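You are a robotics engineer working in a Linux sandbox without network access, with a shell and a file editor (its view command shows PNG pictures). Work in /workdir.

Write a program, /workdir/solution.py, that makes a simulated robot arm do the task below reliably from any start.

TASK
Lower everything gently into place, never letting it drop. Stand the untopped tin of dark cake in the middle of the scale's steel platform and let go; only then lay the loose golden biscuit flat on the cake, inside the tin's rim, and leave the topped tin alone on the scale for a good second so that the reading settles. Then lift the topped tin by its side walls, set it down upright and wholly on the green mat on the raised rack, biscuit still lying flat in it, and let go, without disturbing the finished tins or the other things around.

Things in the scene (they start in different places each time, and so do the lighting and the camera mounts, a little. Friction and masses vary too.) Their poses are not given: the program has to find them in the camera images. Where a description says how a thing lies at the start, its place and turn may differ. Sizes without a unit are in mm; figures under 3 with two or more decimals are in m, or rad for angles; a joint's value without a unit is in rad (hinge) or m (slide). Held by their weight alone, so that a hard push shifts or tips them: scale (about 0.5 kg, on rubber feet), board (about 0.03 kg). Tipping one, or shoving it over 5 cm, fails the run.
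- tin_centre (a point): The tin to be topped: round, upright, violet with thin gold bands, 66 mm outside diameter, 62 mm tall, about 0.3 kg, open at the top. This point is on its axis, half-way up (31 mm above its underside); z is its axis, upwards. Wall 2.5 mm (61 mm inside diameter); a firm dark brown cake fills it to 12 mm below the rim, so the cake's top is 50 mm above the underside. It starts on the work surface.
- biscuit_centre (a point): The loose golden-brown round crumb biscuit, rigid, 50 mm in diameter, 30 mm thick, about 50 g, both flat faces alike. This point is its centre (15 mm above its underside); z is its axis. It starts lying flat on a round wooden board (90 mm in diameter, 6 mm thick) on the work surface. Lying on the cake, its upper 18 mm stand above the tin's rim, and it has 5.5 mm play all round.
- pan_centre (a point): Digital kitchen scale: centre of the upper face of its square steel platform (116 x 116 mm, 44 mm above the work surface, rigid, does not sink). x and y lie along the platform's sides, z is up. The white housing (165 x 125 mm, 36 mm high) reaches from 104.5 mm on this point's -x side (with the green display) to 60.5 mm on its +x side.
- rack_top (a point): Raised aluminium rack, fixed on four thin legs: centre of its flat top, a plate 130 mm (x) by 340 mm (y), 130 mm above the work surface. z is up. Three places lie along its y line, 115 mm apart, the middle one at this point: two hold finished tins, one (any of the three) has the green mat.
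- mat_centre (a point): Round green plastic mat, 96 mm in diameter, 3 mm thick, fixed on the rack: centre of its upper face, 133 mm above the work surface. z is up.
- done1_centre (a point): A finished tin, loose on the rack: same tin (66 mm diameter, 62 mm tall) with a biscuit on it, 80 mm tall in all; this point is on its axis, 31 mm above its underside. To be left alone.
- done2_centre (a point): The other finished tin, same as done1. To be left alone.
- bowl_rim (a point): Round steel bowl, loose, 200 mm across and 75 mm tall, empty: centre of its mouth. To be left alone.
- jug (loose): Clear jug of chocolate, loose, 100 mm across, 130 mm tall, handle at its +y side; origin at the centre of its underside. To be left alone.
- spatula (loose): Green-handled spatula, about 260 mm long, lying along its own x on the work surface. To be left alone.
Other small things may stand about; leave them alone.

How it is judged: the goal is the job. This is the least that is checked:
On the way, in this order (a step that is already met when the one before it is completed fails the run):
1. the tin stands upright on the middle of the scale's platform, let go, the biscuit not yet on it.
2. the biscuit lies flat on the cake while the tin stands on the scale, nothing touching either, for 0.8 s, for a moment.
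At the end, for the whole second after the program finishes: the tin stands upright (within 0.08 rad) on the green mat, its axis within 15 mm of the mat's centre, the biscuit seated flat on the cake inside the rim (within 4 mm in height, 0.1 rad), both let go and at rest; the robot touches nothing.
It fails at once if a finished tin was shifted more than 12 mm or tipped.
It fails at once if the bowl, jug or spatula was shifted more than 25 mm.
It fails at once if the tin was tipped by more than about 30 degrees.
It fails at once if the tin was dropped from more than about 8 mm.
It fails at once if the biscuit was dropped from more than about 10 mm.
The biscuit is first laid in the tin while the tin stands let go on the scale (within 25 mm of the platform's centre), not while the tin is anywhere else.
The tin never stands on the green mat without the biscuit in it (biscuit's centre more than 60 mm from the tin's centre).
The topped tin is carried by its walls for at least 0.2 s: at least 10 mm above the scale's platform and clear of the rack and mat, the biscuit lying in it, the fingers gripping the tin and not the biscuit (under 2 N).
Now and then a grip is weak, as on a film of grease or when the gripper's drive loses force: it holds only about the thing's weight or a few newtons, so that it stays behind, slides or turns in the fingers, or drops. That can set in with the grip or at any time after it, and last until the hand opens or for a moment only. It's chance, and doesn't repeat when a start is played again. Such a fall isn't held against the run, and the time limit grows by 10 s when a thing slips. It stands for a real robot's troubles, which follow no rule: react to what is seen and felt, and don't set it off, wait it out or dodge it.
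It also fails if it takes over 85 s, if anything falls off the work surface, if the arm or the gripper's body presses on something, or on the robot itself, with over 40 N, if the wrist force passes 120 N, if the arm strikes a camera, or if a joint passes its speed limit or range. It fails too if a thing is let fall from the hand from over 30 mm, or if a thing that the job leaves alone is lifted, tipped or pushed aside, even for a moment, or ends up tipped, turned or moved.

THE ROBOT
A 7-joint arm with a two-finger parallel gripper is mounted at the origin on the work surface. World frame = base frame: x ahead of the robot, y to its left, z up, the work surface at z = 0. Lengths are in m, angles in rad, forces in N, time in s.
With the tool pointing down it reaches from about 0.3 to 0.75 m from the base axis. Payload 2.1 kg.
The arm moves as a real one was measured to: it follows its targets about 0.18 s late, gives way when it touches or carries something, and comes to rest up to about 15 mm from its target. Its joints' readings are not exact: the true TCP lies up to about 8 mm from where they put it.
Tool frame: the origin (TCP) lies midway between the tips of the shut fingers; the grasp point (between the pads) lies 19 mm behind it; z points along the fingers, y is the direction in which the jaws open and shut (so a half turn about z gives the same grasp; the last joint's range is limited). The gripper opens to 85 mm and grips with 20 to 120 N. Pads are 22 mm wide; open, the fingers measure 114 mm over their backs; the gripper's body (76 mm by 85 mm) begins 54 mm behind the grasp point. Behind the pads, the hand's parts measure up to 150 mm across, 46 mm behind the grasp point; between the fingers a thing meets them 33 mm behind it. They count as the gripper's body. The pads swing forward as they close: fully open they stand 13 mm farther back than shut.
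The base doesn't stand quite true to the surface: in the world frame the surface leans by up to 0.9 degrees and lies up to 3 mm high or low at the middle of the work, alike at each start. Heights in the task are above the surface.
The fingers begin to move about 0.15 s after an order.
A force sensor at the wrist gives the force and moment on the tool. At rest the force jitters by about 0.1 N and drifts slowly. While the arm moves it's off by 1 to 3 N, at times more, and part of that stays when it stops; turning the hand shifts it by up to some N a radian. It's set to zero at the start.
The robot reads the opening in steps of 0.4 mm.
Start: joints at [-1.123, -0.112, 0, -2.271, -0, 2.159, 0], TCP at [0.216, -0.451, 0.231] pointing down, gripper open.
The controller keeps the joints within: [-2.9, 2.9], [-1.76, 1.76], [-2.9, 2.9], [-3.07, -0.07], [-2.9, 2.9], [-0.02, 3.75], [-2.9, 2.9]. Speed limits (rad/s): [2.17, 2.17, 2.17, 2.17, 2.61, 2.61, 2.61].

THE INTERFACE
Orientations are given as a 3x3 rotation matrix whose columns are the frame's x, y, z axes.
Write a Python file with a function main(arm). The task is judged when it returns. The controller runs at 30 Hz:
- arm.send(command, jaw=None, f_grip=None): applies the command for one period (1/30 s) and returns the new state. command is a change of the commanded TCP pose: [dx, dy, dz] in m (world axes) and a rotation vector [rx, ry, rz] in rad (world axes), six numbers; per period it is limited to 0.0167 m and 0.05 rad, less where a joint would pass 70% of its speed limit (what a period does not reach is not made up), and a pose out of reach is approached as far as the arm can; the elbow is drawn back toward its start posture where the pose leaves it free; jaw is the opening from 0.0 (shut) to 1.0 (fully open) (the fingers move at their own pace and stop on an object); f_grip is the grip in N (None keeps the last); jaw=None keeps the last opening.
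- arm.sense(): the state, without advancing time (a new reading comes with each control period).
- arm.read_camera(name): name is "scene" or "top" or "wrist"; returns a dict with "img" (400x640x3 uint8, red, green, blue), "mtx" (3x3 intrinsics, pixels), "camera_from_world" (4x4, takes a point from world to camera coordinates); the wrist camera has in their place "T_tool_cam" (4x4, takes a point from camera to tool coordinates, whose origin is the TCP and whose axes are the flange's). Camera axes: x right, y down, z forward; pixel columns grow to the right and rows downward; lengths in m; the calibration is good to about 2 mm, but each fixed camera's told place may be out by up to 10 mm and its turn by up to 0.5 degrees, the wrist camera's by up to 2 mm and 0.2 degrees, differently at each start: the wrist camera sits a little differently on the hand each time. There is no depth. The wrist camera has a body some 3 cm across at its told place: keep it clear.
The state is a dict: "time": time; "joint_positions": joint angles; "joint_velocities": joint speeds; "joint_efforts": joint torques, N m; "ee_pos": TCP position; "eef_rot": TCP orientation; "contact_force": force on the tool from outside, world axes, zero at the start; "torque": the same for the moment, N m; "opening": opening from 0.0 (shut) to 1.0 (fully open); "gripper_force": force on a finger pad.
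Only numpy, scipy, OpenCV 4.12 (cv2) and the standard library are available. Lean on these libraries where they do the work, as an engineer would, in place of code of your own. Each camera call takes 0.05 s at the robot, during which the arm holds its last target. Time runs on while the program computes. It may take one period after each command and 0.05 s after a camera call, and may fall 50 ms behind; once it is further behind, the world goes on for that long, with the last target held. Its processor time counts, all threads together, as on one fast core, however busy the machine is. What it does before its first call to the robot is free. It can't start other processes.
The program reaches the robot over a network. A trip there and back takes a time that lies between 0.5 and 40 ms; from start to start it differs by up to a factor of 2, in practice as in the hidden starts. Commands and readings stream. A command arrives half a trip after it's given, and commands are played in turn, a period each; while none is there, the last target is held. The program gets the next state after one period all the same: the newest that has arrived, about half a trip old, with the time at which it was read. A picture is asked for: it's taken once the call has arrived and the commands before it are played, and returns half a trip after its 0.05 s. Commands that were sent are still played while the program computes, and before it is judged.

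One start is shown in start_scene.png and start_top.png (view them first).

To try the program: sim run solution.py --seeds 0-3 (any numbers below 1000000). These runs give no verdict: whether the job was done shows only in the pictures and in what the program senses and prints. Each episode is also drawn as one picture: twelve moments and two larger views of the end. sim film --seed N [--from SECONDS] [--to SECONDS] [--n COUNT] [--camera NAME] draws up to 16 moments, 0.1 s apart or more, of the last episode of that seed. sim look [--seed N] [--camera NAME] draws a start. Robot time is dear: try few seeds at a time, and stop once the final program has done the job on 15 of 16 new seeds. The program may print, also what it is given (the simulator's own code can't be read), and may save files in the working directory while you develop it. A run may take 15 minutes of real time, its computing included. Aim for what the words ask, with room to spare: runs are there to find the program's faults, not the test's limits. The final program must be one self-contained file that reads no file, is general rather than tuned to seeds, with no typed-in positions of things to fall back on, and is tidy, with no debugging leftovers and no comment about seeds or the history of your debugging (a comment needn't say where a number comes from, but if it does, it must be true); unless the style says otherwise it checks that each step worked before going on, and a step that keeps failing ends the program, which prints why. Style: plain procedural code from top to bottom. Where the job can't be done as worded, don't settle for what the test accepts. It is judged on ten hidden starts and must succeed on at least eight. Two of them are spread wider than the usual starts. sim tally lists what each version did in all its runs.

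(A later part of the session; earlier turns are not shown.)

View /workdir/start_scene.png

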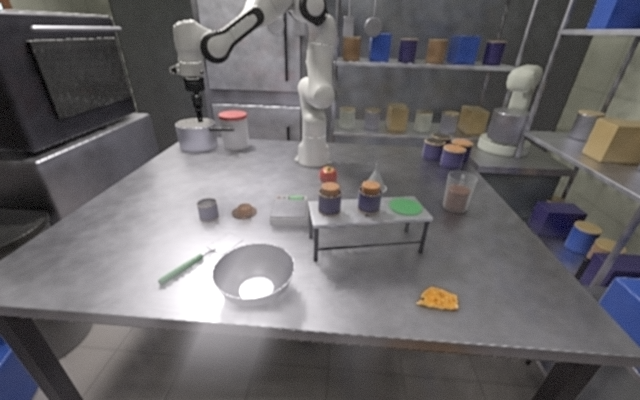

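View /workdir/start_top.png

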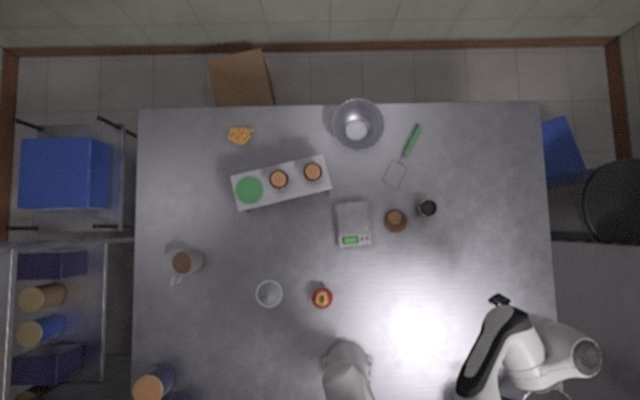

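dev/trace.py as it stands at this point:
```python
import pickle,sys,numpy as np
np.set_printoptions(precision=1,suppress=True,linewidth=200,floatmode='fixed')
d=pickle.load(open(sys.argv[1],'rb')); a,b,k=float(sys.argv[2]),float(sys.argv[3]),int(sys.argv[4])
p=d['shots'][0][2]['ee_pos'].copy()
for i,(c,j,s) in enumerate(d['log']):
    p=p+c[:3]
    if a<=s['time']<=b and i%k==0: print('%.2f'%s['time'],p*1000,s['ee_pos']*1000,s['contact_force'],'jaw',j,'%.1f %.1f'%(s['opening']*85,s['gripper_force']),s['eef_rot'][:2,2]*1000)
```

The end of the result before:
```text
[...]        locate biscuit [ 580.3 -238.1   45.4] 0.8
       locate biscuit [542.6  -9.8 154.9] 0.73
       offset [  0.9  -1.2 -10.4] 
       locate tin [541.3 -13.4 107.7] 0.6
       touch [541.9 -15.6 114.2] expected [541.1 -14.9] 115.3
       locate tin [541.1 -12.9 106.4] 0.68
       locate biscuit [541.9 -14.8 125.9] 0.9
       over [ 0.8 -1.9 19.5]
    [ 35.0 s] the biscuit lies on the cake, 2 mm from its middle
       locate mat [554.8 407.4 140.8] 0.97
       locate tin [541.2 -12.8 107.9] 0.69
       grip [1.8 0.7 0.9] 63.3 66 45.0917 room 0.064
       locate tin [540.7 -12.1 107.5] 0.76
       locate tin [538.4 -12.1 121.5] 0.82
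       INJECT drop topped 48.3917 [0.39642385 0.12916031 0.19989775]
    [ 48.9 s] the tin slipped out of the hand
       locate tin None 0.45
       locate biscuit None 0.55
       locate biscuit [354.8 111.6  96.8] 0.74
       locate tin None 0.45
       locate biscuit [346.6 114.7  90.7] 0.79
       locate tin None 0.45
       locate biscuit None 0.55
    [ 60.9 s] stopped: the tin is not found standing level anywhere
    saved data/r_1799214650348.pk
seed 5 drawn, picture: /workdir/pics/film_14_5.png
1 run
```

```bash
cd /workdir; python3 - <<'E'
import pickle,cv2,numpy as np
ims=[]
for f,ts in [('4540815',[33,36,37,39.5]),('4586123',[25.7,26.8,30.5,31.6]),('4650348',[23,25.5,26.6,50.5])]:
    d=pickle.load(open(f'data/r_179921{f}.pk','rb')); S=[x for x in d['shots'] if x[0]=='wrist']
    for t in ts:
        n,c,s=min(S,key=lambda x:abs(x[2]['time']-t))
        im=cv2.resize(c['img'][50:400,145:495,::-1],None,fx=1.4,fy=1.4); cv2.putText(im,'%.1f'%s['time'],(5,20),0,0.6,(0,0,255),2); ims.append(im)
cv2.imwrite('w.png',np.vstack([np.hstack(ims[i:i+4]) for i in range(0,12,4)]))
E
python3 dev/trace.py data/r_1799214540815.pk 34.5 38 3; python3 dev/trace.py data/r_1799214650348.pk 24 27 3
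```

View /workdir/w.png

View /workdir/pics/film_13_40.png

View /workdir/pics/film_14_5.png

```text
34.52 [ 541.9 -424.4   29.1] [ 544.0 -424.2   41.5] [-7.2  0.6  0.3] jaw 1.0 84.8 0.0 [4.8 4.0]
34.62 [ 541.6 -424.2   24.1] [ 543.2 -423.6   37.7] [-7.4  0.8  0.7] jaw 1.0 84.8 0.0 [4.4 4.1]
34.72 [ 541.4 -424.1   19.7] [ 542.5 -423.0   32.7] [-7.6  0.6 -0.2] jaw 1.0 84.8 0.0 [3.8 4.3]
34.82 [ 541.2 -424.2   16.6] [ 542.0 -422.6   27.3] [-6.5  0.5 -0.4] jaw 1.0 84.8 0.0 [3.2 4.4]
34.92 [ 541.2 -424.3   15.5] [ 541.7 -422.4   22.6] [-6.6  0.6 -0.3] jaw 1.0 84.8 0.0 [2.7 4.4]
35.02 [ 541.1 -424.4   15.5] [ 541.5 -422.3   19.3] [-7.0  0.3 -0.4] jaw 1.0 84.8 0.0 [2.5 4.4]
35.12 [ 541.1 -424.5   15.7] [ 541.4 -422.3   18.0] [-7.0  0.5  0.1] jaw 1.0 84.8 0.0 [2.5 4.3]
35.22 [ 541.1 -424.6   15.8] [ 541.6 -422.3   18.0] [-7.1  0.7  0.2] jaw 0.669683257918552 84.8 0.0 [2.9 3.9]
35.32 [ 541.1 -424.6   15.8] [ 541.6 -422.4   18.1] [-7.0  0.5  0.0] jaw 0.6316742081447964 83.6 0.0 [3.2 3.7]
35.42 [ 541.1 -424.6   15.8] [ 541.7 -422.4   18.1] [-6.9  0.7  0.3] jaw 0.5936651583710407 70.5 0.0 [3.4 3.9]
35.52 [ 541.1 -424.6   15.8] [ 541.7 -422.3   18.1] [-6.9  0.8  0.4] jaw 0.5556561085972851 56.1 0.0 [3.7 4.1]
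35.62 [ 541.1 -424.6   15.8] [ 541.8 -422.4   18.2] [-7.5  0.6  1.9] jaw 0.5176470588235295 49.0 17.5 [4.2 4.1]
35.72 [ 541.1 -424.6   15.8] [ 542.0 -422.5   18.4] [-7.5  0.7  2.9] jaw 0.0 48.2 40.7 [5.0 3.9]
35.82 [ 541.1 -424.6   15.8] [ 542.0 -422.5   18.4] [-7.5  0.5  3.0] jaw 0.0 48.2 40.7 [5.3 4.2]
35.92 [ 541.1 -424.6   15.8] [ 542.0 -422.5   18.4] [-7.4  0.7  2.9] jaw 0.0 48.2 40.7 [5.5 4.4]
36.07 [ 540.9 -424.8   17.3] [ 542.0 -422.5   18.4] [-7.6  0.8  2.9] jaw 0.0 48.2 40.7 [5.7 4.7]
36.17 [ 540.7 -425.0   20.5] [ 542.1 -422.5   18.5] [-7.3  0.6  1.8] jaw 0.0 48.2 40.9 [5.8 4.7]
36.27 [ 540.4 -425.2   24.7] [ 542.1 -422.6   18.5] [-7.2  0.4 -0.0] jaw 0.0 48.2 41.2 [5.9 4.6]
36.37 [ 540.2 -425.3   29.5] [ 542.2 -422.7   19.0] [-7.4  0.3 -0.9] jaw 0.0 48.2 41.2 [6.3 4.1]
36.47 [ 540.1 -425.3   33.6] [ 542.9 -423.4   21.1] [-7.2 -0.0 -0.5] jaw 0.0 48.2 41.2 [8.2 1.7]
36.57 [ 539.8 -425.2   36.5] [ 544.1 -424.5   24.9] [-7.6  0.2 -0.8] jaw 0.0 48.2 41.2 [11.8 -2.1]
36.67 [ 539.2 -424.9   37.8] [ 544.7 -425.1   29.1] [-6.6  1.0 -0.1] jaw 0.0 48.2 41.2 [13.4 -4.2]
36.77 [ 538.6 -424.5   38.2] [ 544.7 -425.2   32.5] [-7.3  0.8 -0.1] jaw 0.0 48.2 41.2 [12.7 -4.4]
36.87 [ 537.9 -424.0   38.2] [ 544.2 -425.0   34.4] [-7.2  0.5  0.2] jaw 0.0 48.2 41.2 [10.7 -3.7]
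36.97 [ 537.4 -423.6   38.2] [ 543.6 -424.6   34.8] [-7.0  0.8  0.1] jaw 0.0 48.2 41.2 [ 8.2 -2.7]
37.12 [ 537.0 -423.4   38.3] [ 542.7 -424.2   34.5] [-7.1  0.4 -0.4] jaw 0.0 48.2 41.2 [ 4.9 -1.4]
37.22 [ 536.8 -423.1   38.3] [ 542.4 -424.0   34.3] [-6.8  0.5 -0.0] jaw 0.0 48.2 41.2 [ 3.6 -0.9]
37.32 [ 536.6 -422.9   37.7] [ 542.1 -423.9   34.3] [-6.9  0.9  0.2] jaw 0.0 48.2 41.2 [ 2.5 -0.7]
37.42 [ 536.5 -422.7   35.7] [ 541.9 -423.9   34.2] [-7.2  0.8  0.0] jaw 0.0 48.2 41.2 [ 1.6 -0.5]
37.52 [ 536.4 -422.4   33.7] [ 541.8 -423.8   34.2] [-7.1  0.8  0.0] jaw 0.0 48.2 41.2 [ 1.1 -0.5]
37.62 [ 536.3 -422.1   31.7] [ 541.7 -423.7   34.0] [-7.0  0.6  0.2] jaw 0.0 48.2 41.2 [ 0.7 -0.5]
37.72 [ 536.2 -422.0   29.7] [ 541.3 -423.1   33.5] [-6.6  0.8  0.0] jaw 0.0 48.2 41.2 [-0.5  0.3]
37.82 [ 536.3 -422.1   27.7] [ 540.5 -422.3   32.5] [-7.0  1.3 -0.4] jaw 0.0 48.2 41.2 [-2.3  1.6]
37.92 [ 536.5 -422.2   25.7] [ 539.8 -421.6   31.4] [-6.5  0.9  0.0] jaw 0.0 48.2 41.2 [-4.2  3.0]
24.03 [ 577.1 -240.6   18.6] [ 574.0 -235.9   20.9] [-1.7 -3.6 -0.1] jaw 1.0 84.8 0.0 [1.8 4.1]
24.13 [ 578.2 -241.4   19.0] [ 574.0 -236.0   20.9] [-1.7 -3.8  0.1] jaw 1.0 84.8 0.0 [1.9 4.1]
24.23 [ 579.2 -242.2   19.3] [ 574.0 -236.0   20.9] [-1.6 -3.7 -0.1] jaw 1.0 84.8 0.0 [1.8 3.9]
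24.33 [ 580.3 -242.9   19.6] [ 573.9 -236.1   20.9] [-1.6 -3.6  0.1] jaw 1.0 84.8 0.0 [1.5 3.1]
24.43 [ 581.2 -243.5   19.8] [ 574.1 -236.4   21.1] [-1.6 -3.2 -0.1] jaw 1.0 84.8 0.0 [1.5 2.0]
24.53 [ 581.7 -243.8   19.8] [ 574.9 -236.8   21.7] [-1.8 -3.5 -0.3] jaw 1.0 84.8 0.0 [2.6 0.6]
24.63 [ 582.0 -244.0   19.8] [ 575.6 -237.2   22.3] [-1.4 -3.4 -0.4] jaw 1.0 84.8 0.0 [ 3.9 -0.5]
24.73 [ 582.0 -244.0   19.8] [ 576.2 -237.5   22.8] [-1.5 -3.4 -0.0] jaw 0.669683257918552 84.8 0.0 [ 4.9 -1.2]
24.83 [ 582.0 -244.0   19.8] [ 576.5 -237.6   23.0] [-1.4 -3.5 -0.3] jaw 0.6316742081447964 83.6 0.0 [ 5.4 -1.6]
24.93 [ 582.0 -244.0   19.8] [ 576.6 -237.7   23.1] [-1.6 -3.4 -0.2] jaw 0.5936651583710407 70.5 0.0 [ 5.5 -1.9]
25.03 [ 582.0 -244.0   19.8] [ 576.5 -237.8   23.1] [-1.4 -3.3 -0.1] jaw 0.5556561085972851 56.1 0.0 [ 5.4 -2.1]
25.13 [ 582.0 -244.0   19.8] [ 576.6 -238.0   23.1] [-3.4 -2.9  3.1] jaw 0.5176470588235295 49.0 15.6 [ 5.5 -2.4]
25.23 [ 582.0 -244.0   19.8] [ 577.2 -238.3   23.6] [-1.1 -3.3  0.5] jaw 0.0 47.8 41.8 [ 6.5 -2.9]
25.33 [ 582.0 -244.0   19.8] [ 577.2 -238.3   23.6] [-1.2 -3.3  0.3] jaw 0.0 47.8 41.8 [ 6.5 -3.0]
25.43 [ 582.0 -244.0   19.8] [ 577.2 -238.3   23.6] [-1.2 -3.4  0.3] jaw 0.0 47.8 41.8 [ 6.5 -3.0]
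25.58 [ 581.8 -243.8   20.1] [ 577.2 -238.3   23.6] [-1.4 -3.3  0.4] jaw 0.0 47.8 41.8 [ 6.5 -3.0]
25.68 [ 581.5 -243.6   22.0] [ 577.2 -238.3   23.6] [-1.4 -3.3  0.1] jaw 0.0 47.8 41.8 [ 6.6 -2.9]
25.78 [ 581.3 -243.5   25.1] [ 577.3 -238.3   23.6] [-1.4 -3.4 -0.9] jaw 0.0 47.8 41.7 [ 6.7 -2.9]
25.88 [ 581.0 -243.3   29.0] [ 577.4 -238.5   24.0] [-1.7 -3.4 -0.4] jaw 0.0 47.8 41.7 [ 6.4 -2.8]
25.98 [ 580.9 -243.2   32.6] [ 577.9 -238.7   25.0] [-1.3 -3.4 -0.7] jaw 0.0 47.8 41.7 [ 4.9 -2.0]
26.08 [ 580.6 -243.0   35.4] [ 578.8 -239.1   26.5] [-2.0 -3.1 -0.4] jaw 0.0 47.8 41.7 [ 3.6 -1.4]
26.18 [ 580.1 -242.7   36.9] [ 579.7 -239.5   28.3] [-1.4 -3.3 -0.1] jaw 0.0 47.8 41.7 [ 2.7 -0.8]
26.28 [ 579.4 -242.4   38.6] [ 580.0 -239.6   30.0] [-1.7 -3.3 -0.7] jaw 0.0 47.8 41.7 [ 2.1 -0.4]
26.38 [ 578.7 -242.0   40.1] [ 579.9 -239.6   31.7] [-1.2 -3.2 -0.6] jaw 0.0 47.8 41.7 [1.5 0.1]
26.48 [ 578.0 -241.6   40.1] [ 579.9 -239.5   33.3] [-1.5 -3.2 -0.7] jaw 0.0 47.8 41.7 [1.1 0.4]
26.58 [ 577.3 -241.3   40.1] [ 579.9 -239.5   34.6] [-1.3 -2.9 -0.6] jaw 0.0 47.8 41.7 [1.0 0.6]
26.73 [ 576.6 -240.9   42.3] [ 579.9 -239.4   35.1] [-1.4 -3.2 -0.4] jaw 0.0 47.8 41.7 [0.8 0.8]
26.83 [ 576.0 -240.6   51.5] [ 579.8 -239.3   35.4] [-1.6 -3.3 -1.0] jaw 0.0 47.8 41.7 [0.4 1.0]
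26.93 [ 575.6 -240.5   65.9] [ 579.7 -239.1   38.3] [-1.6 -3.2 -1.0] jaw 0.0 47.8 41.7 [-0.4  1.7]
```

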